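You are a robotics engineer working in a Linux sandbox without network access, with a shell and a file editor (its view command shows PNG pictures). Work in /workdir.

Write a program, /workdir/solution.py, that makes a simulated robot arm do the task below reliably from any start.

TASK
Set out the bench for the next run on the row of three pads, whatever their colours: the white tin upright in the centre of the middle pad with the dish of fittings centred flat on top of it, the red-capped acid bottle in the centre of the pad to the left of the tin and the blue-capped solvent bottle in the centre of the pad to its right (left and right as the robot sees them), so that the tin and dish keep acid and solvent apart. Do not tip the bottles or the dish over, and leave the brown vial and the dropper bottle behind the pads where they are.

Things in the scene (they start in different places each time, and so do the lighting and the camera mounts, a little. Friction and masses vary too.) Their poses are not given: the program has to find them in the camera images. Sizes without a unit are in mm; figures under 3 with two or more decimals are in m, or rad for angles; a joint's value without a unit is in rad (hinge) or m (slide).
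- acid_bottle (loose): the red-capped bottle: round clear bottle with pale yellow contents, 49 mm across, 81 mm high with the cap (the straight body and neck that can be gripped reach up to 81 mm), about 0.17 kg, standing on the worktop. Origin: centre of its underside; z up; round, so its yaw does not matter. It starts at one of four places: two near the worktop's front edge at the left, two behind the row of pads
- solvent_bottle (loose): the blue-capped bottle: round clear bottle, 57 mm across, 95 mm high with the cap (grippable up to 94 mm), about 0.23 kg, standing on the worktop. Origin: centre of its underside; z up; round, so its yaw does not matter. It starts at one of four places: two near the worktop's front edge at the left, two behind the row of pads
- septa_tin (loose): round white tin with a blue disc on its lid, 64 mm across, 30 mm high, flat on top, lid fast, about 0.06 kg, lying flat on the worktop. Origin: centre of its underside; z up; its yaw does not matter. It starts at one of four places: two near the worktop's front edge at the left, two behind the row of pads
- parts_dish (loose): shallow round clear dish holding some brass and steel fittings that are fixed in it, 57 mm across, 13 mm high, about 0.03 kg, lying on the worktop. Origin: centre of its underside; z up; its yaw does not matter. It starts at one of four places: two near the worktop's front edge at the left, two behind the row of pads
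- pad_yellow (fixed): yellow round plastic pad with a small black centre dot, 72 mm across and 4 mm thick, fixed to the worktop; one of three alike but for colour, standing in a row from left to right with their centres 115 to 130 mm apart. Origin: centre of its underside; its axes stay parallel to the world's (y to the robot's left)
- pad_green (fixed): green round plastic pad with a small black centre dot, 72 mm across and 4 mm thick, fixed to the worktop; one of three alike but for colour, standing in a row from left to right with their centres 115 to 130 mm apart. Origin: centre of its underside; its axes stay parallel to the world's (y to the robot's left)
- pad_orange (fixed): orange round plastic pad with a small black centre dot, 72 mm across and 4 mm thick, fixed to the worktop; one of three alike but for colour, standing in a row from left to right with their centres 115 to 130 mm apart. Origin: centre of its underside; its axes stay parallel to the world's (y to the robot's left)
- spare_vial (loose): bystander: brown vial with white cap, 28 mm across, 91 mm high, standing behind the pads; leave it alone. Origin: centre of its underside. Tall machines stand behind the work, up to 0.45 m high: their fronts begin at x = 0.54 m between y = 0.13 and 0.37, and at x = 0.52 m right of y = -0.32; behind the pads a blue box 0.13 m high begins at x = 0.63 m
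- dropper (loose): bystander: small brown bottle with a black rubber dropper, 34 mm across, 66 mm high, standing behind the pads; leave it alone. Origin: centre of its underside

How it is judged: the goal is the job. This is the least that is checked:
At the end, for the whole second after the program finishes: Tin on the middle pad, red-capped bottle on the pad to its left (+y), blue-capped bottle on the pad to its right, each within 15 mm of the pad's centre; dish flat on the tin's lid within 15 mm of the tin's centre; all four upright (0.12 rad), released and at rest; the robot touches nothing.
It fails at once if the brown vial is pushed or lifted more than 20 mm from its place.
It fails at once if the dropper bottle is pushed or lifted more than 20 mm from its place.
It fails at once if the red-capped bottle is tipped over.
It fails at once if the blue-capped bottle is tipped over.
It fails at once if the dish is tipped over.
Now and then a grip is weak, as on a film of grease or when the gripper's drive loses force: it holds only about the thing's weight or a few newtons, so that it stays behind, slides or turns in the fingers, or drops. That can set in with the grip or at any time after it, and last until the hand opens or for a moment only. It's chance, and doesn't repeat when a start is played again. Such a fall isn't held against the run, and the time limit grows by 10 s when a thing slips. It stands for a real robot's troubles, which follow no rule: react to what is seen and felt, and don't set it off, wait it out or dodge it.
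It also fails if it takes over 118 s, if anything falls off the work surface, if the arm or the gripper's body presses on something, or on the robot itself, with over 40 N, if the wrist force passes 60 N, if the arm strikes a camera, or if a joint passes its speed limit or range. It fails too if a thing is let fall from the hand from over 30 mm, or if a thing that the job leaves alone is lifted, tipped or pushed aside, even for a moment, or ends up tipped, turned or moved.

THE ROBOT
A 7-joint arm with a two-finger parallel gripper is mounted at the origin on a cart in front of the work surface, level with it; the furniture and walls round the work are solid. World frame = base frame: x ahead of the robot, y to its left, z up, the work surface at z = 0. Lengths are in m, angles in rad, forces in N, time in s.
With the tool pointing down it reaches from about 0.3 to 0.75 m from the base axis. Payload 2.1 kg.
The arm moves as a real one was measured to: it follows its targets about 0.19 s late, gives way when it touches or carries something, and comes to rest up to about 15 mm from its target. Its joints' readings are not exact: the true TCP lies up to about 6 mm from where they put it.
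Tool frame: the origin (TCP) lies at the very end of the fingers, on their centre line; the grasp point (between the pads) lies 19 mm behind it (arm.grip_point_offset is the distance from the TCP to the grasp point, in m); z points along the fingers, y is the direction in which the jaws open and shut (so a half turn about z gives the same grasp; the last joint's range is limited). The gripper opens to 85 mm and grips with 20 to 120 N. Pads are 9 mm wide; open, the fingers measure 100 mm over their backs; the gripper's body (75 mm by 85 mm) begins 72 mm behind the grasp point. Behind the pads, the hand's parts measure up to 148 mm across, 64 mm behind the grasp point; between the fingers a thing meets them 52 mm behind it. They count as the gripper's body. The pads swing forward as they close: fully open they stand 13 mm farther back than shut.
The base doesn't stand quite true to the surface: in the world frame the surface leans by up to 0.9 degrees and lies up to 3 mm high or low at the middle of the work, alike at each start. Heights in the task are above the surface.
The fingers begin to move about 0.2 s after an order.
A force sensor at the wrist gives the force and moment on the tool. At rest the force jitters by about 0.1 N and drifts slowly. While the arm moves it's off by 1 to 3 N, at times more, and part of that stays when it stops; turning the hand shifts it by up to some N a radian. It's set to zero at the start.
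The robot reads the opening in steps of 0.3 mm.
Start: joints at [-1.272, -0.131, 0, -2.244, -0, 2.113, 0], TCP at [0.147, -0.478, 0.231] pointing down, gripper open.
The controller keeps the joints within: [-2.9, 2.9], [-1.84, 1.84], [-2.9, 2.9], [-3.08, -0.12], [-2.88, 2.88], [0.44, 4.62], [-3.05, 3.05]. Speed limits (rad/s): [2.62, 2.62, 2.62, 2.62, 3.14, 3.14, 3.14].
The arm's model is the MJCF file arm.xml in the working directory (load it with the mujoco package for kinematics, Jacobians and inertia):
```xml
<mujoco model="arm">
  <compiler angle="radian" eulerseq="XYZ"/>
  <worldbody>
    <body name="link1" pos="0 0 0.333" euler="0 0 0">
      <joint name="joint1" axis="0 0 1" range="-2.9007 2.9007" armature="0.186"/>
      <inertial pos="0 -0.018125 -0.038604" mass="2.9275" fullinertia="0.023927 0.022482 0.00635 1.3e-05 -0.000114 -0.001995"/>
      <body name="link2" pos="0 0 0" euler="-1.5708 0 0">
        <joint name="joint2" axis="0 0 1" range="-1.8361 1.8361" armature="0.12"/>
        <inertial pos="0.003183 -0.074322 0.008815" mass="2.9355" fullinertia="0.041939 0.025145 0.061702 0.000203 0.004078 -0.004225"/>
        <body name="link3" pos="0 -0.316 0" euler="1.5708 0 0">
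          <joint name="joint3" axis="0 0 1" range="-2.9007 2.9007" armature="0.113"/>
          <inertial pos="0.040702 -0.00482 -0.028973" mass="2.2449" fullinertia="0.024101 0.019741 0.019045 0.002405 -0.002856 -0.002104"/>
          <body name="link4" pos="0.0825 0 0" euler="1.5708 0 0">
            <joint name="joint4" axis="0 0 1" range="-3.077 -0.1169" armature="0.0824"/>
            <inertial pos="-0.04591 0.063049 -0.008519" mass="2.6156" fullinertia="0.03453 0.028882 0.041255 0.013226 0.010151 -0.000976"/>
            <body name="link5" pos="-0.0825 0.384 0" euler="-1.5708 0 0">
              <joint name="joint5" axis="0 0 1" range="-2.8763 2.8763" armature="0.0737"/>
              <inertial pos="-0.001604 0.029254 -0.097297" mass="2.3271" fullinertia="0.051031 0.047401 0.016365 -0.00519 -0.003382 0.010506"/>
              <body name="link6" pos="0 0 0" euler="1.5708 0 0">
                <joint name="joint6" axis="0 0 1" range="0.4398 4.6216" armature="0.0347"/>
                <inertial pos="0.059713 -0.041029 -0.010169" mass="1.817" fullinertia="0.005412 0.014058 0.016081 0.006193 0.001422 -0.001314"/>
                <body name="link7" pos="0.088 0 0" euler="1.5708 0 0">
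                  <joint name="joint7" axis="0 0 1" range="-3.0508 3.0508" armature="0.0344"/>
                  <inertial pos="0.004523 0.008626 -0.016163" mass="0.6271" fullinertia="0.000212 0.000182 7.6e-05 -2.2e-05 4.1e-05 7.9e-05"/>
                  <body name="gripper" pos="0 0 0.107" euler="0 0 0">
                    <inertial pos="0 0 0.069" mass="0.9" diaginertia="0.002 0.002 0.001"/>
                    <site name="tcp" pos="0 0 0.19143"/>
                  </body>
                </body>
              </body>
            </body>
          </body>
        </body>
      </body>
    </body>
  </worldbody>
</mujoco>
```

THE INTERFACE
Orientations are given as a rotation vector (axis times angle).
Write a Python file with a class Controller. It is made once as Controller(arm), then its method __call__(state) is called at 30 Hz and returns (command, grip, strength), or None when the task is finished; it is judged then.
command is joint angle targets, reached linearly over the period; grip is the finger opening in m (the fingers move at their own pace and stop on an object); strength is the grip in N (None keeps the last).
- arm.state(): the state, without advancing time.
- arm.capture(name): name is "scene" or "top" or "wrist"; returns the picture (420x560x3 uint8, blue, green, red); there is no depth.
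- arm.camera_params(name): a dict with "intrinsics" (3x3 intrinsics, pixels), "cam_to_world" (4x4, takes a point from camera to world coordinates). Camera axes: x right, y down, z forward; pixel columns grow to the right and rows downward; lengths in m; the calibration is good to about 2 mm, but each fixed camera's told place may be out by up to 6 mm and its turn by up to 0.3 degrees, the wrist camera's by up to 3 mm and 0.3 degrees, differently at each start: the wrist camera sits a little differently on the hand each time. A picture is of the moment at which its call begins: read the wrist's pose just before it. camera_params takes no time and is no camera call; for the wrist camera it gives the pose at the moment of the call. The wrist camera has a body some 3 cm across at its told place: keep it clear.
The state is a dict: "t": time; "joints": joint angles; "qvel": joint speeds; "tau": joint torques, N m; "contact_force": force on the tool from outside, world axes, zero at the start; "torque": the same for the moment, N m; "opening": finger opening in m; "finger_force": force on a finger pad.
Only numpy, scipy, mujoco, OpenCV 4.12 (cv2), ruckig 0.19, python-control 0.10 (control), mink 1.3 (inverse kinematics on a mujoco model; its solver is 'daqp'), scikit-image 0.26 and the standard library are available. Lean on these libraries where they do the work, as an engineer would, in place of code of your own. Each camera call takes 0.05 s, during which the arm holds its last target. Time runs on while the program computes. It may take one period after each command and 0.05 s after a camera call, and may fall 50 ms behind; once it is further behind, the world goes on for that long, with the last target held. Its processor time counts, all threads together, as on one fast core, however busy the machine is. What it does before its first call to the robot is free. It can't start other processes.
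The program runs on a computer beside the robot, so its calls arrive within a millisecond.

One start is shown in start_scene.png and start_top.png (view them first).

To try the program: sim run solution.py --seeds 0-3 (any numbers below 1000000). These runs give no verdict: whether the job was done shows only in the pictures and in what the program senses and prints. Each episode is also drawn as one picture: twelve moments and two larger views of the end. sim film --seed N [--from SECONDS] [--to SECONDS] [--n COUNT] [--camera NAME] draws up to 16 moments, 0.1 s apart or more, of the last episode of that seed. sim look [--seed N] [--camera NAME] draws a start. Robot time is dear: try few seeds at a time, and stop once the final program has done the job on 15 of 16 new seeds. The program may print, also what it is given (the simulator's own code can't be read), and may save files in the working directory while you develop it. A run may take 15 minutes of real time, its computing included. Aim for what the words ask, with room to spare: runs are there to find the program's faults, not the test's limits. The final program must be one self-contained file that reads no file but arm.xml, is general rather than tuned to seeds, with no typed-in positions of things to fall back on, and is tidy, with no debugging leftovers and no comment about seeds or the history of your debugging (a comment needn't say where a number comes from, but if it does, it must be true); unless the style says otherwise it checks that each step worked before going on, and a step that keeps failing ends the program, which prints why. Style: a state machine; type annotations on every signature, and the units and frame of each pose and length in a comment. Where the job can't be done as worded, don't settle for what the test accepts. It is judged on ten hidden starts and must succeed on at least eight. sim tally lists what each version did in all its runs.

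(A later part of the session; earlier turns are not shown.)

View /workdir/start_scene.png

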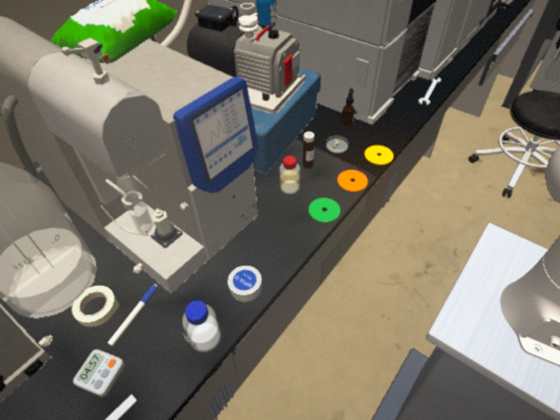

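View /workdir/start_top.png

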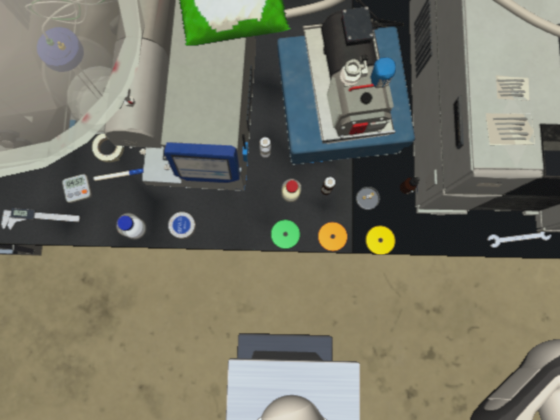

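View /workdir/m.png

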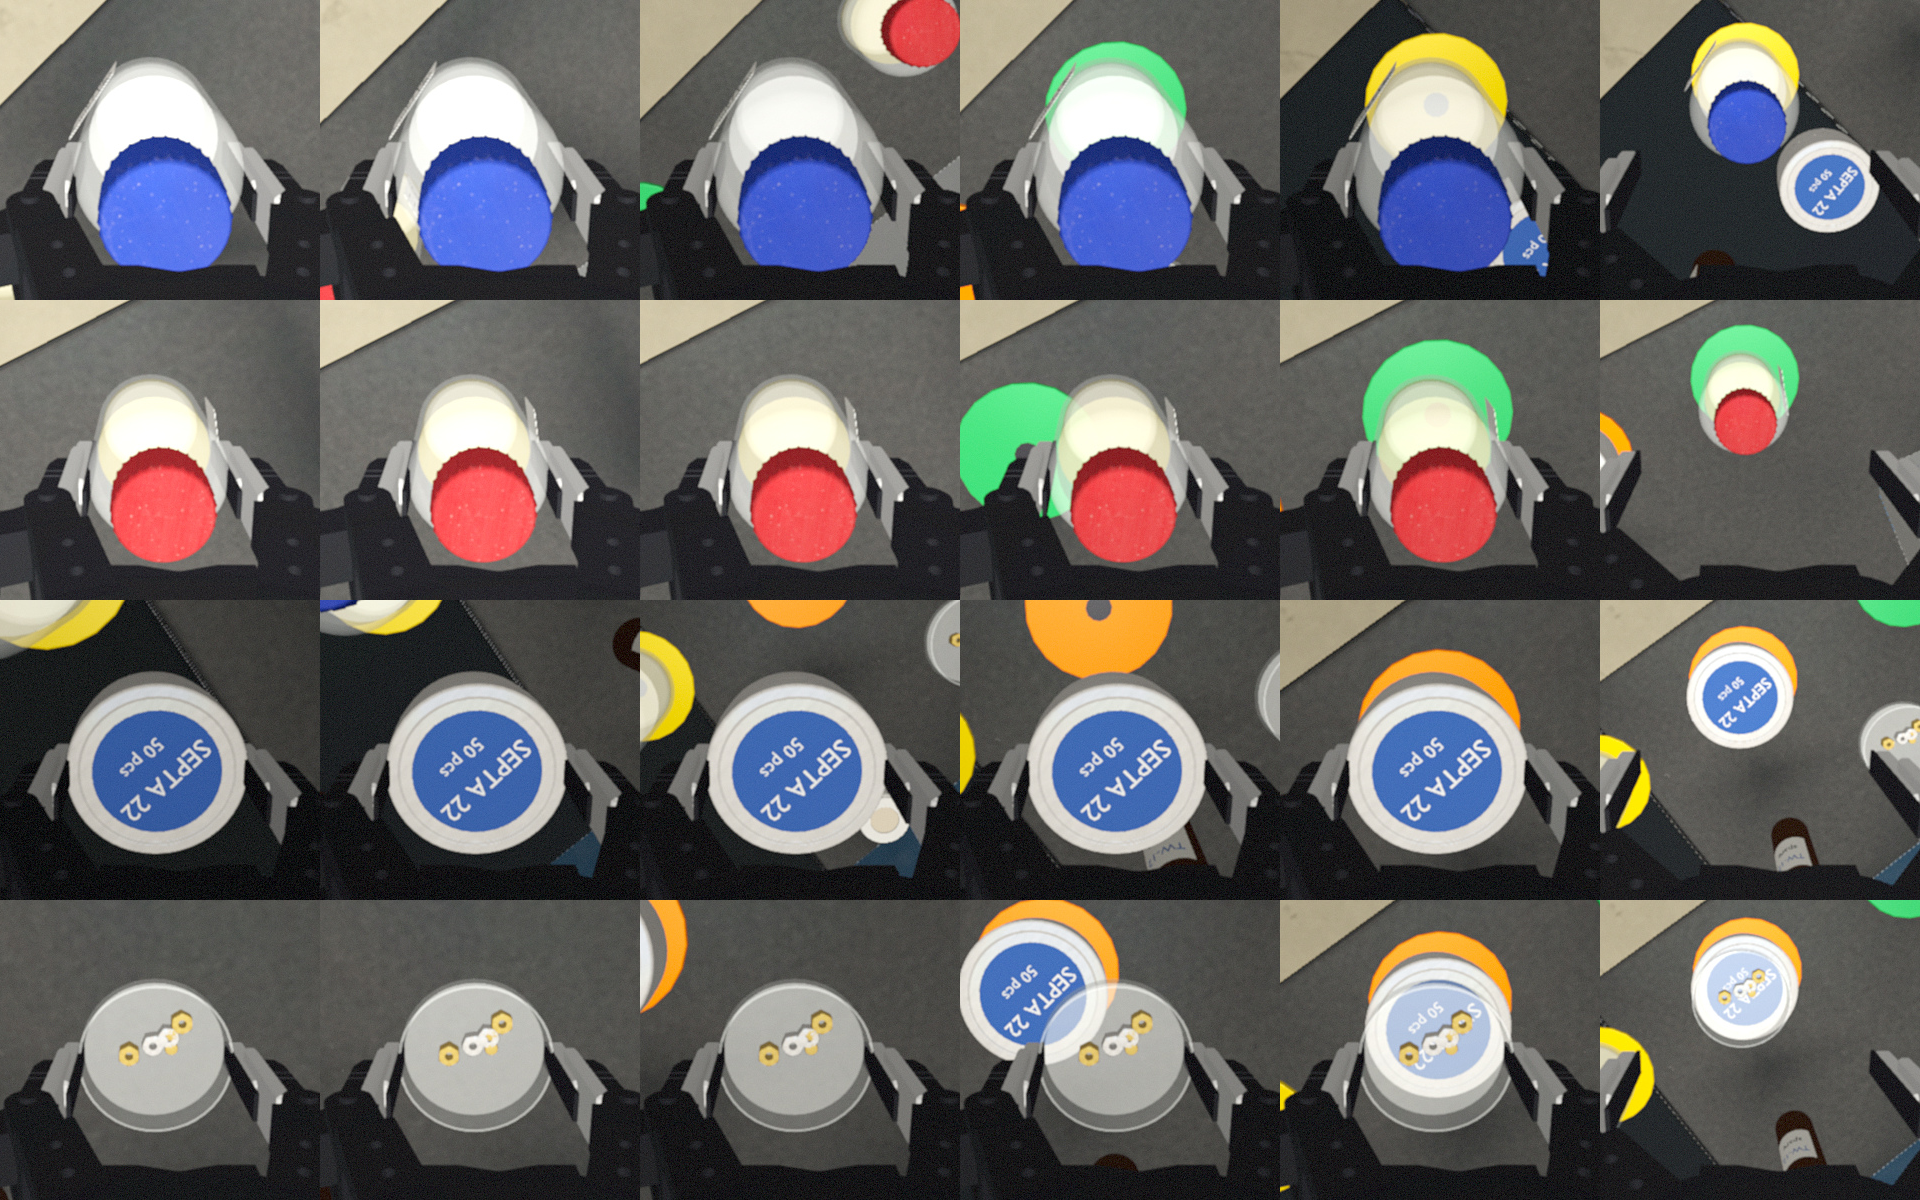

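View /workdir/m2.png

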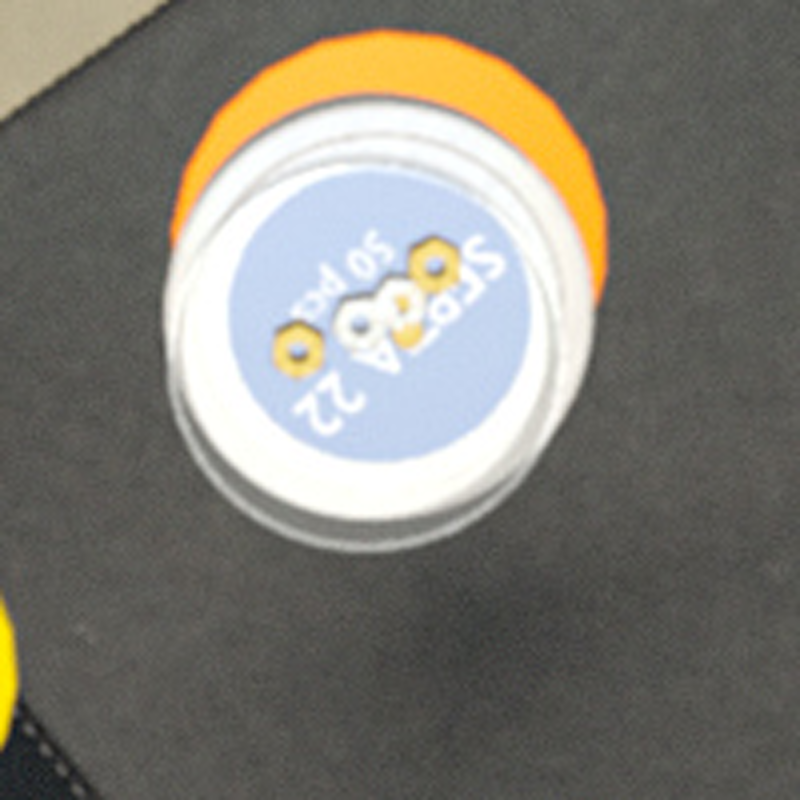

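```bash
cd /workdir; python - <<'E'
s=open('solution.py').read()
def rep(a,b):
    global s
    assert s.count(a)==1,(s.count(a),a); s=s.replace(a,b)
def between(a,b,new):
    global s
    i=s.index(a);j=s.index(b,i) if b else len(s);s=s[:i]+new+s[j:]
rep("from scipy.ndimage import gaussian_filter1d, grey_closing\nfrom scipy.optimize import least_squares\n","from scipy.ndimage import gaussian_filter1d, grey_closing, label\nfrom scipy.optimize import least_squares\nfrom scipy.spatial.transform import Rotation\n")
rep("LIFT = 0.016 ","LIFT = 0.017 ")
rep("TOUCH_SPEED = 0.018","TOUCH_SPEED = 0.016")
rep("TOUCH_FORCE = 3.5 ","JAW_SPEED = 0.035       # m/s, closing on a thing\nTOUCH_FORCE = 3.5 ")
rep('''def brown(''','''def brass(bgr: Array) -> Array:
    return np.maximum(np.minimum(bgr[..., 1], bgr[..., 2]) - bgr[..., 0], 0)


def brown(''')
rep("    contrast: float = 12.0 ","    weight: float = 0.0        # N\n    contrast: float = 12.0 ")
rep("0.0148, 0.081, 0.022)","0.01525, 0.081, 0.023, 1.7)")
rep("0.0180, 0.095, 0.035)","0.0181, 0.095, 0.036, 2.3)")
rep("0.030, 0.004)","0.030, 0.004, 0.6)")
rep("-0.003, clear=True","-0.003, 0.3, clear=True")
rep('''def survey(view''','''class Likeness:
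    """A patch of a thing as seen from above, to know it by again: its mark, or a dish's fittings."""

    STEP = 0.0005  # m per cell

    def __init__(self, view: View, kind: Kind, at: Point) -> None:
        # Half the patch's width and its height above the thing's underside, in m.
        self.feature, self.half, self.height = (
            (brass, 0.019, 0.005) if kind.clear
            else (kind.feature, kind.mark_radius + 0.002, kind.mark_height))
        self.patch = self._plane(view, at, 0.0)

    def _plane(self, view: View, at: Point, reach: float) -> Array:
        half = self.STEP * round((self.half + reach) / self.STEP)
        cells = grid(at[:2] - half, at[:2] + half, self.STEP)
        return view.sample(self.feature, cells, at[2] + self.height)

    def match(self, view: View, guess: Point, reach: float,
              turns: Sequence[float] = (0.0,)) -> Optional[Point]:
        """Underside of a good match within `reach` m of `guess`, turned by any of `turns` degrees."""
        plane = self._plane(view, guess, reach)
        middle = (len(self.patch) - 1) / 2
        scores = np.max([cv2.matchTemplate(plane, cv2.warpAffine(
            self.patch, cv2.getRotationMatrix2D((middle, middle), float(turn), 1.0),
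            self.patch.shape, borderMode=cv2.BORDER_REPLICATE), cv2.TM_CCOEFF_NORMED)
            for turn in turns], axis=0)
        best = np.array(np.unravel_index(scores.argmax(), scores.shape))
        shift = (best - (len(scores) - 1) / 2) * self.STEP
        return guess + np.r_[shift, 0.0] if scores.max() > 0.65 else None


def survey(view''')
rep('''    bends = set(''','''    stretches, count = label(height > least)
    for stretch in range(1, count + 1):  # one rise and one descent for each crossing
        height[stretches == stretch] = height[stretches == stretch].max()
    bends = set(''')
rep('''        self.trim = np.zeros(7)  # rad
''','''        self.trim = np.zeros(7)  # rad
        self.lean = np.eye(3)    # world rotation from the tool as the joints read to the true tool
        self.load = 0.0          # N, weight in the hand
''')
rep("from_matrix(tool_rotation(pose[3]))","from_matrix(self.lean.T @ tool_rotation(pose[3]))")
rep('''                  + self.FRICTION * (0.95 * sliding + 0.65 * sticking))
''','''                  + self.FRICTION * (0.95 * sliding + 0.65 * sticking)
                  + self.measured.data.xmat[-1, 6:] @ jacobian[:3] * self.load)
''')
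between("class Controller:",None,'''class Controller:
    """The state machine; each state is the method of the same name."""

    def __init__(self, arm: Any) -> None:
        self.arm = arm
        self.sensed = arm.state()
        self.servo = Servo(self.sensed["joints"])
        self.grip = OPEN                        # m, ordered opening
        self.pads: list[Point] = []             # undersides, left first
        self.things: dict[Kind, Point] = {}     # undersides
        self.likenesses: dict[Kind, Likeness] = {}
        self.todo = list(LOOSE)
        self.tries: Counter[Kind] = Counter()
        self.kind = TIN                         # the thing being moved
        self.yaw = USUAL_YAW                    # rad, world; the hand's for this move
        self.hang = np.zeros(3)                 # m, world axes; from the TCP to the load's underside
        self.held_opening = 0.0                 # m, as the load was gripped
        self.held_view: Optional[View] = None   # as the load was gripped
        self.watched_at = 0.0                   # s
        self.slip: Optional[str] = None         # what gave a slip away, once there is one
        self.machine = self.run()

    def __call__(self, state: dict[str, Any]) -> Optional[tuple[Array, float, float]]:
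        self.sensed = state
        try:
            next(self.machine)
        except StopIteration:
            return None
        fresh = self.arm.state()
        return self.servo.command(fresh["t"], fresh["joints"]), self.grip, STRENGTH

    def run(self) -> Step:
        state = State.SURVEY
        try:
            while state is not State.DONE:
                state = yield from getattr(self, state.name.lower())()
            self.report("the bench is set out")
        except Failure as failure:
            self.report(f"giving up in {state.name}: {failure}")

    def report(self, text: str) -> None:
        print(f"{self.sensed['t']:5.1f} s: {text}")

    # ------------------------------------------------------------ the map

    @property
    def floor(self) -> float:
        """World z of the worktop at the middle pad."""
        return self.pads[1][2]

    def stacked(self, kind: Kind) -> bool:
        """Whether a thing stands on the tin."""
        return self.things[kind][2] > self.floor + 0.7 * TIN.height

    def ground_at(self, kind: Kind) -> float:
        """World z of the worktop where a thing was last seen."""
        return self.floor if self.stacked(kind) else self.things[kind][2]

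    def goal_of(self, kind: Kind) -> Point:
        """Where a thing's underside belongs."""
        if kind == DISH and TIN not in self.todo:
            return self.things[TIN] + up(TIN.height)
        return self.pads[PAD_OF[kind]] + up(PAD.height + (TIN.height if kind == DISH else 0))

    def scene(self) -> dict[Kind, Point]:
        """The things' undersides with z counted from the worktop, less a dish that rides along."""
        return {kind: at - up(self.floor) for kind, at in self.things.items()
                if kind in self.todo or not (TIN in self.todo and self.stacked(kind))}

    # ------------------------------------------------------------ senses

    @property
    def pose(self) -> Pose:
        return self.servo.pose_at(self.sensed["joints"])

    def look(self) -> View:
        """A wrist picture, its camera's pose corrected for the tool's lean."""
        tcp = self.servo.pose_at(self.arm.state()["joints"])[:3]
        params = self.arm.camera_params("wrist")
        correction = np.eye(4)
        correction[:3, :3], correction[:3, 3] = self.servo.lean, tcp - self.servo.lean @ tcp
        return View(self.arm.capture("wrist"), params["intrinsics"],
                    correction @ params["cam_to_world"])

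    def find(self, kind: Kind, guess: Point, reach: float) -> Step:
        """Returns the underside of a thing within `reach` m of `guess`, or None after three pictures."""
        for _ in range(3):
            view = self.look()
            if kind == DISH and guess[2] > self.floor + 0.7 * TIN.height:  # no rim shows on white
                found = self.likenesses[DISH].match(view, guess, min(reach, 0.025), range(0, 360, 10))
            else:
                found = locate(view, kind, guess, reach)
            yield
            if found is not None:
                return found
        return None

    def seek(self, kind: Kind) -> Step:
        """Finds a thing again: below the hand, or else farther along the bench."""
        here = np.r_[self.pose[:2], self.floor]
        guesses = [here, *(np.r_[self.pads[1][0], here[1] + aside, self.floor] for aside in (0.1, -0.1))]
        if kind == DISH and apart(here, self.things[TIN]) < TIN.radius + DISH.radius:
            guesses.insert(0, self.things[TIN] + up(TIN.height))
        for guess in guesses:
            if apart(guess, self.pose) > 0.02:
                yield from self.travel(guess, self.yaw)
            found = yield from self.find(kind, guess, 0.08)
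            if found is not None:
                self.things[kind] = found
                return
        raise Failure(f"the {kind.name} is not standing upright near where it should be")

    def load_slipped(self) -> bool:
        """Whether the grip has failed, by the fingers' opening and force and by the wrist camera."""
        if self.slip is not None:
            return True
        if abs(self.sensed["opening"] - self.held_opening) > 0.003:
            self.slip = "the jaws moved"
        elif self.sensed["finger_force"] < STRENGTH / 3:
            self.slip = "the grip lost its force"
        elif self.sensed["t"] > self.watched_at + 0.14:
            self.watched_at = self.sensed["t"]
            # Seen with the camera pose of the grasp, a load that is held fast stays where it was.
            view = replace(self.held_view, picture=self.arm.capture("wrist"))
            was = self.things[self.kind]
            now = self.likenesses[self.kind].match(view, was, 0.012)
            # Over a yellow pad the dish's fittings fade, so there no match proves nothing.
            if (not self.kind.clear) if now is None else apart(now, was) > SLIP_SHIFT:
                self.slip = "it moved in the hand"
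        if self.slip is not None:
            self.report(f"the {self.kind.name} slipped: {self.slip}")
        return self.slip is not None

    # ------------------------------------------------------------ motions

    def wait(self, seconds: float) -> Step:
        end = self.sensed["t"] + seconds
        while self.sensed["t"] < end:
            yield

    def move(self, poses: Sequence[Pose], speed: float, settle: float = 0.0,
             stop: Optional[Callable[[], bool]] = None) -> Step:
        """Follows `poses`, then waits up to `settle` s to come to rest on the last.

        Returns False if `stop` or a bump cut the move short.
        """
        self.servo.plan(poses, speed)
        self.sensed = self.arm.state()
        self.servo.start_time = self.sensed["t"]
        end = self.servo.start_time + self.servo.duration
        forces = [np.linalg.norm(self.sensed["contact_force"])]
        while self.sensed["t"] < end or (self.sensed["t"] < end + settle and not self.settled()):
            forces.append(np.linalg.norm(self.sensed["contact_force"]))
            bumped = min(forces[-2:]) > forces[0] + BUMP_FORCE
            if bumped:
                self.report("stopped by a bump")
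            if bumped or (stop is not None and stop()):
                self.sensed = self.arm.state()
                self.servo.hold(self.sensed["joints"] + Servo.DELAY * self.sensed["qvel"])
                return False
            yield
        return True

    def settled(self) -> bool:
        return (np.linalg.norm((self.pose - self.servo.goal)[:3]) < 0.0013
                and np.abs(self.sensed["qvel"]).max() < 0.02)

    def at_height(self, z: float) -> Pose:
        """The present goal pose moved to world `z`."""
        return np.r_[self.servo.goal[:2], z, self.servo.goal[3]]

    def lower_to(self, point: Point, speed: float) -> Step:
        """Brings the TCP over a point and straight down to it; returns whether it got there."""
        above = np.r_[point[:2], self.servo.goal[2], self.yaw]
        return (yield from self.move([above, np.r_[point, self.yaw]], speed, settle=0.5))

    def touch_down(self, lowest: float, speed: float = TOUCH_SPEED) -> Step:
        """Lowers the TCP until it is pushed back, to world z `lowest` at most; returns whether it was."""
        forces = []
        for _ in range(3):
            forces.append(self.sensed["contact_force"][2])
            yield
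        rest = np.mean(forces)

        def pushed() -> bool:
            forces.append(self.sensed["contact_force"][2])
            return min(forces[-2:]) > rest + TOUCH_FORCE

        return not (yield from self.move([self.at_height(lowest)], speed, stop=pushed))

    def travel(self, above: Point, yaw: float, height: float = HOVER) -> Step:
        """Takes the empty hand to `height` m over a point, swinging wide of the machines."""
        goal = np.r_[above[:2], self.floor + height, yaw]
        rooms = [Clearance(heading, self.things, None) for heading in (self.servo.goal[3], yaw)]

        def gap(*corners: Pose) -> float:
            xy = np.vstack([np.linspace(a[:2], b[:2], 20) for a, b in zip(corners, corners[1:])])
            return min(room.to_machines(xy, HOVER).min() for room in rooms)

        start = self.at_height(max(self.servo.goal[2], self.floor + HOVER))
        wanted = min(gap(start, start), gap(goal, goal), 0.025) - 0.003  # m
        routes = [[goal]] + [[(start + goal) / 2 - [swing, 0, 0, 0], goal]
                             for swing in (0.03, 0.06, 0.09, 0.12)]
        route = next((r for r in routes if gap(start, *r) >= wanted), routes[-1])
        if not (yield from self.move([start, *route], TRAVEL_SPEED, settle=0.5)):
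            raise Failure("the hand's way is blocked")

    def work_jaws(self, opening: float) -> Step:
        """Orders an opening in m and waits until the fingers stand still."""
        self.grip = opening
        yield from self.wait(0.25)
        readings = []
        while len(readings) < 45 and (len(readings) < 4 or np.ptp(readings[-4:]) > 0.0005):
            readings.append(self.sensed["opening"])
            yield

    def sight_pad(self, guess: Point, height: float) -> Step:
        """Returns a pad's underside as seen from `height` m over it."""
        yield from self.travel(guess, USUAL_YAW, height)
        found = yield from self.find(PAD, guess, 0.04)
        if found is None:
            raise Failure("the wrist camera does not show a pad")
        return found

    # ------------------------------------------------------------ states

    def survey(self) -> Phase:
        """Maps the bench from the top camera."""
        for attempts_left in (2, 1, 0):
            params = self.arm.camera_params("top")
            view = View(self.arm.capture("top"), params["intrinsics"], params["cam_to_world"])
            try:
                self.pads, self.things = map_bench(view)
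                break
            except Failure:
                if not attempts_left:
                    raise
                yield
        return State.SIGHT_PADS

    def sight_pads(self) -> Phase:
        """Measures the tool's lean and each pad from the wrist, and shifts the map to agree."""
        rise = 0.11  # m; seen from two heights, a pad seems to move if the tool leans
        far = yield from self.sight_pad(self.pads[2], HOVER + rise)
        near = yield from self.sight_pad(self.pads[2], HOVER)
        drift = (near - far) / rise
        self.servo.lean = Rotation.from_rotvec([drift[1], -drift[0], 0.0]).as_matrix()
        shifts = []
        for i in (2, 1, 0):
            found = yield from self.sight_pad(self.pads[i] + (shifts[-1] if shifts else 0), HOVER)
            shifts.append(found - self.pads[i])
            self.pads[i] = found
        self.things = {kind: at + np.mean(shifts, axis=0) for kind, at in self.things.items()}
        return State.CHOOSE

    def choose(self) -> Phase:
        """Picks the next thing to move and the hand's yaw for it."""
        if not self.todo:
            return State.FINAL_CHECK
        goals = {kind: self.goal_of(kind) - up(self.floor) for kind in self.todo}
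        self.kind = plan_order(self.todo, self.scene(), goals)[0]
        self.yaw = best_yaw(self.kind, self.scene(), goals[self.kind])
        self.tries[self.kind] += 1
        if self.tries[self.kind] > MAX_TRIES:
            raise Failure(f"the {self.kind.name} is not in place after {MAX_TRIES} tries")
        yield
        return State.APPROACH

    def approach(self) -> Phase:
        """Looks at the thing from above, then from close by, and lowers the open hand round it."""
        kind = self.kind
        yield from self.travel(self.things[kind], self.yaw)
        found = yield from self.find(kind, self.things[kind], 0.025)
        if found is None:
            return State.INSPECT
        if not (yield from self.lower_to(found + up(kind.height + 0.012), CARRY_SPEED)):
            return State.RELEASE
        closer = yield from self.find(kind, found, 0.008)
        self.things[kind] = found = found if closer is None else closer
        if not (yield from self.lower_to(found + up(kind.grip_height), NEAR_SPEED)):
            return State.RELEASE
        if kind == DISH:  # too shallow to trust the camera's height: feel for what it stands on
            if (yield from self.touch_down(found[2] - OPEN_SETBACK - 0.012)):
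                found[2] = np.clip(self.pose[2] + OPEN_SETBACK, found[2] - 0.01, found[2] + 0.005)
            yield from self.move([np.r_[found + up(kind.grip_height), self.yaw]], NEAR_SPEED, 0.5)
        return State.GRASP

    def grasp(self) -> Phase:
        """Closes the jaws gently, checks the grip and notes how the thing sits in it."""
        kind, width = self.kind, 2 * self.kind.radius
        for self.grip in np.arange(width + 0.008, width - 0.008, -JAW_SPEED * PERIOD):
            yield
        yield from self.work_jaws(0.0)
        self.held_opening, force = self.sensed["opening"], self.sensed["finger_force"]
        if not width - 0.007 < self.held_opening < width + 0.003 or force < STRENGTH / 2:
            self.report(f"poor grip on the {kind.name}: {self.held_opening * 1e3:.0f} mm, {force:.0f} N")
            return State.RELEASE
        self.held_view = self.look()
        seen = locate(self.held_view, kind, self.things[kind], 0.006)
        if seen is not None and not self.stacked(kind):
            self.things[kind][:2] = seen[:2]
        self.likenesses[kind] = Likeness(self.held_view, kind, self.things[kind])
        self.hang = self.things[kind] - self.pose[:3]
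        self.slip = None
        return State.CARRY

    def carry(self) -> Phase:
        """Lifts the load and takes it to just above its goal, watching it all the way."""
        kind, scene, goal = self.kind, self.scene(), self.goal_of(self.kind)
        corner, _ = plan_carry(kind, scene, goal, self.yaw)
        room = Clearance(self.yaw, scene, kind)
        least = kind.grip_height + LIFT
        floors = np.array([self.ground_at(kind), self.pads[PAD_OF[kind]][2]])
        poses = carry_poses([self.servo.goal[:2], corner, (goal - self.hang)[:2]],
                            floors - self.hang[2] - kind.grip_height, least, room, self.yaw)

        def must_stop() -> bool:
            """A slipped load that is still held is first taken clear of what it is crossing."""
            return self.load_slipped() and (self.sensed["opening"] < 0.01 or
                                            room.to_things(self.pose[:2], least) > 0.004)

        self.servo.load = kind.weight
        lifted = self.at_height(self.servo.goal[2] + LIFT)
        if not (yield from self.move([lifted], NEAR_SPEED, settle=0.2, stop=self.load_slipped)):
            return State.RECOVER
        if not (yield from self.move(poses, CARRY_SPEED, settle=0.4, stop=must_stop)):
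            return State.RECOVER
        return State.SET_DOWN

    def set_down(self) -> Phase:
        """Lowers the load until its goal bears it."""
        resting = (self.goal_of(self.kind) - self.hang)[2]
        if self.servo.goal[2] > resting + 0.02:
            yield from self.move([self.at_height(resting + 0.012)], NEAR_SPEED, stop=self.load_slipped)
        if not (yield from self.touch_down(resting - 0.014)):
            self.report(f"felt no support under the {self.kind.name}")
        return State.RELEASE

    def recover(self) -> Phase:
        """After a slip or a bump, stands whatever is still held on the worktop below."""
        if self.sensed["opening"] > 0.01:
            yield from self.touch_down(self.ground_at(self.kind) - self.hang[2] - 0.006,
                                       2 * TOUCH_SPEED)
        return State.RELEASE

    def release(self) -> Phase:
        """Opens the jaws and draws the hand straight up."""
        self.servo.load = 0.0
        if self.grip < OPEN:
            yield from self.work_jaws(OPEN)
        if self.sensed["opening"] < OPEN - 0.004:
            raise Failure("the jaws do not open")
        clear = self.at_height(max(self.floor + HOVER, self.servo.goal[2]))
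        if not (yield from self.move([clear], CARRY_SPEED, settle=0.3)):
            raise Failure("the hand is caught")
        return State.INSPECT

    def inspect(self) -> Phase:
        """Finds the thing under the hand and decides whether it is in place."""
        yield from self.seek(self.kind)
        if self.miss(self.kind) < TOLERANCE:
            self.todo.remove(self.kind)
        return State.CHOOSE

    def miss(self, kind: Kind) -> float:
        """Reports and returns how far in m a thing was last seen from its goal."""
        distance = apart(self.things[kind], self.goal_of(kind))
        self.report(f"the {kind.name} is {distance * 1e3:.1f} mm from its goal")
        return distance

    def final_check(self) -> Phase:
        """Looks along the row once more; whatever has been moved since is placed again."""
        self.yaw = USUAL_YAW
        row = [SOLVENT, TIN, DISH, ACID] if self.kind == SOLVENT else [ACID, TIN, DISH, SOLVENT]
        for kind in row:
            yield from self.travel(self.things[kind], self.yaw)
            yield from self.seek(kind)
            if self.miss(kind) > TOLERANCE + 0.002:
                self.todo.append(kind)
                return State.CHOOSE
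        return State.DONE
''')
rep("def survey(view","def map_bench(view")
between("def finger_setback","# -------","")
rep("STRENGTH = 40.0 ","OPEN_SETBACK = 0.013    # m, the open fingertips behind the TCP\nSTRENGTH = 40.0 ")
rep("floors: tuple[float, float]","floors: Array")
open('solution.py','w').write(s)
E
sed -i 's/S.survey(/S.map_bench(/' t_top.py
cat > a.py <<'E'
import solution as S,pickle,glob,numpy as np,cv2,time
np.set_printoptions(precision=1,suppress=True)
D=pickle.load(open(sorted(glob.glob('d/r_*'))[-1],'rb'))
V=lambda i,p=None:S.View(cv2.imdecode(i['im'],1),i['p']['intrinsics'],(p or i)['p']['cam_to_world'])
for k in S.LOOSE:
    I=[i for i in D['ims'] if i['kind']==k.name and i['phase'] in('grasp','carry')]
    g=[f[4] for f in D['finds'] if f[2]==k.name and f[1]=='approach'][-1]
    at=S.locate(V(I[0]),k,g,.006);print(k.name,g*1e3,None if at is None else at*1e3)
    if at is None: at=g
    L=S.Likeness(V(I[0]),k,at);t=time.time()
    print([None if r is None else round(S.apart(r,at)*1e3,1) for r in [L.match(V(i,I[0]),at,.012) for i in I]],(time.time()-t)/len(I))
    if k==S.DISH:
        J=[i for i in D['ims'] if i['kind']==k.name and i['phase']=='inspect'][0];t=time.time()
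        print(L.match(V(J),np.array([.4742,-.0511,.0325]),.025,range(0,360,10))*1e3,time.time()-t,S.locate(V(J),S.TIN,np.array([.4742,-.0511,0]),.08)*1e3)
E
python a.py; cat solution.py devtail.py > dev.py; sim run dev.py --seeds 4-5; python plot.py -2 | head -6;  python plot.py
```

View /workdir/m.png

```text
solvent bottle [475.2 394.6   4.8] [473.8 396.4   6.6]
[0.0, 0.0, 0.0, 0.0, 0.0, 0.0, 0.0, 0.0, 0.0, 0.0, 0.0, 0.0, 0.0, 0.0, 0.0, 0.0, 0.0, 0.0, 0.0, 0.0, 0.0, 0.0, 0.0, 0.0, 0.0, 0.0, 0.0, 0.0, 0.0, 0.0, 0.0, 0.0, 0.0, 0.0, 0.0, 0.0, 0.0, 0.0, 0.0, 0.0, 0.0, 0.0, 0.0, 0.0, 0.0, 0.0, 0.0, 0.0, 0.0, 0.0, 0.0, 0.0, 0.0, 0.0, 0.0, 0.0, 0.0, 0.0, 0.0] 0.01678744413084903
tin [ 559.6 -176.5   -0.9] [ 559.8 -176.3    0.4]
[0.0, 0.0, 0.0, 0.0, 0.0, 0.0, 0.0, 0.0, 0.0, 0.0, 0.0, 0.0, 0.0, 0.0, 0.0, 0.0, 0.0, 0.0, 0.0, 0.0, 0.0, 0.0, 0.0, 0.0, 0.0, 0.0, 0.0, 0.0, 0.0, 0.0, 0.0, 0.0, 0.0, 0.0, 0.0, 0.0, 0.0, 0.0, 0.0, 0.0, 0.0, 0.0, 0.0] 0.015548927839412245
dish [570.2  20.7  -0.2] [570.6  22.2   2.4]
[0.0, 0.0, 0.0, 0.0, 0.0, 0.0, 0.0, 0.0, 0.0, 0.0, 0.0, 0.0, 0.0, 0.0, 0.0, 0.0, 0.0, 0.0, 0.0, 0.0, 0.0, 0.0, 0.0, 0.0] 0.013090362151463827
[475.2 -54.6  32.5] 0.05657386779785156 [473.8 -51.    4.1]
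acid bottle [474.  288.6  11.1] [474.7 289.    6.2]
[0.0, 0.0, 0.0, 0.0, 0.0, 0.0, 0.0, 0.0, 0.0, 0.0, 0.0, 0.0, 0.0, 0.0, 0.0, 0.0, 0.0, 0.0, 0.0, 0.0, 0.0, 0.0, 0.0, 0.0] 0.012508958578109741
seed 4: ran (65.28 s, 0.22 s of it while the program computed)
  peaks (forces smoothed over 0.04 s; joint_speed as a share of its limit): {'wrist_N': 6.91, 'joint_speed': 0.32}
  printed:
     21.6 s: the solvent bottle is 1.5 mm from its goal
     33.6 s: the acid bottle is 2.3 mm from its goal
     44.3 s: the tin is 3.2 mm from its goal
     59.8 s: the dish is 3.5 mm from its goal
     61.0 s: the acid bottle is 2.6 mm from its goal
     62.2 s: the tin is 2.9 mm from its goal
     62.6 s: the dish is 3.5 mm from its goal
     63.8 s: the solvent bottle is 1.7 mm from its goal
     63.8 s: the bench is set out
    d/r_1799220538.pk
seed 5: ran (61.3 s, 0.2 s of it while the program computed)
  peaks (forces smoothed over 0.04 s; joint_speed as a share of its limit): {'wrist_N': 6.87, 'joint_speed': 0.33}
  printed:
     17.0 s: the solvent bottle is 1.3 mm from its goal
     33.4 s: the tin is 3.2 mm from its goal
     45.2 s: the dish is 3.5 mm from its goal
     56.1 s: the acid bottle is 3.3 mm from its goal
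     57.1 s: the acid bottle is 3.8 mm from its goal
     58.2 s: the tin is 2.6 mm from its goal
     58.7 s: the dish is 3.5 mm from its goal
     59.9 s: the solvent bottle is 1.6 mm from its goal
     59.9 s: the bench is set out
    d/r_1799220503.pk
seed 4 drawn, picture: /workdir/pics/film_9_4.png
seed 5 drawn, picture: /workdir/pics/film_9_5.png
2 run
2.5 sight_pads pad guess [ 464.5 -160.     0. ] found [ 464.3 -169.     1.2] pose [ 464.2 -159.4  235.  -749.4]
3.6 sight_pads pad guess [ 464.5 -160.     0. ] found [ 466.  -165.1   -2.9] pose [ 464.6 -159.5  125.1 -749.4]
4.3 sight_pads pad guess [ 464.5 -160.     0. ] found [ 468.3 -160.7   -3.1] pose [ 463.9 -161.5  125.3 -753.1]
5.5 sight_pads pad guess [469.8 -31.7  -3.1] found [471.1 -30.8  -2.1] pose [ 470.   -32.1  125.1 -748.9]
6.6 sight_pads pad guess [468.1  83.2  -2.1] found [469.4  85.8  -2. ] pose [ 467.7   83.2  122.8 -749.2]
8.4 approach solvent bottle guess [ 574.6 -187.7   -2.4] found [ 572.9 -191.2   -4.7] pose [ 574.4 -187.9  124.  -601.9]
2.4 sight_pads pad guess [ 467.5 -181.     0. ] found [ 472.5 -195.8   -2.2] pose [ 467.3 -180.4  235.1 -749.4]
3.5 sight_pads pad guess [ 467.5 -181.     0. ] found [ 474.2 -191.7   -4.5] pose [ 467.6 -180.5  125.1 -749.4]
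4.2 sight_pads pad guess [ 467.5 -181.     0. ] found [ 476.4 -187.    -4.9] pose [ 467.2 -182.8  125.3 -753.2]
5.4 sight_pads pad guess [471.9 -59.5  -4.9] found [473.6 -59.3  -4.2] pose [ 471.7  -59.9  124.8 -748.8]
6.6 sight_pads pad guess [469.1  63.7  -4.2] found [469.   65.6  -4.2] pose [ 468.6   63.8  120.5 -749.2]
9.4 approach solvent bottle guess [483.5 401.8  -4.4] found [483.  400.1  -0.9] pose [ 482.8  402.2  122.  -598.9]
10.2 approach solvent bottle guess [483.  400.1  -0.9] found [482.4 400.    0. ] pose [ 483.1  399.9  106.4 -601.4]
21.6 inspect solvent bottle guess [ 476.6 -188.2   -4.2] found [ 477.8 -187.6   -0.9] pose [ 476.6 -188.2  121.  -597.4]
22.8 approach acid bottle guess [ 570.5 -187.7   -4.4] found [ 568.9 -189.4   -4.4] pose [ 570.7 -187.6  121.8 -299.7]
23.7 approach acid bottle guess [ 568.9 -189.4   -4.4] found [ 568.4 -189.5   -2.3] pose [ 569.1 -188.5   88.9 -299. ]
33.6 inspect acid bottle guess [470.2  65.3  -4.2] found [471.3  65.2   1.4] pose [ 470.2   65.3  120.9 -299. ]
35.1 approach tin guess [561.5  25.3  -4.4] found [562.3  25.9  -3.6] pose [ 561.7   24.9  121.6 -599. ]
36.8 approach tin guess [562.3  25.9  -3.6] found [560.3  25.8  -2.9] pose [ 562.6   27.    38.8 -600.5]
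44.3 inspect tin guess [474.7 -60.6  -4.2] found [476.8 -59.8  -0.1] pose [ 474.7  -60.6  120.9 -598.7]
46.4 approach dish guess [482.  287.8  -4.4] found [481.5 290.9  -1.6] pose [ 481.1  288.1  121.7 -598.7]
48.1 approach dish guess [481.5 290.9  -1.6] found [478.1 290.   -2.1] pose [ 481.2  292.1   23.7 -600.1]
59.8 inspect dish guess [476.8 -59.8  29.9] found [480.3 -59.8  29.9] pose [ 478.   -61.7  120.7 -599.3]
61.0 final_check acid bottle guess [470.9  65.   -4.2] found [471.3  64.5   1.4] pose [ 470.9   65.   120.8 -748.7]
62.2 final_check tin guess [476.2 -59.1  -4.2] found [476.5 -59.4   2.1] pose [ 476.2  -59.1  120.8 -752.2]
62.6 final_check dish guess [476.5 -59.4  32.1] found [480.  -59.4  32.1] pose [ 480.2  -59.5  121.  -752. ]
63.8 final_check solvent bottle guess [ 478.  -187.5   -4.2] found [ 477.8 -188.    -1.3] pose [ 478.  -187.6  121.  -750.6]
```

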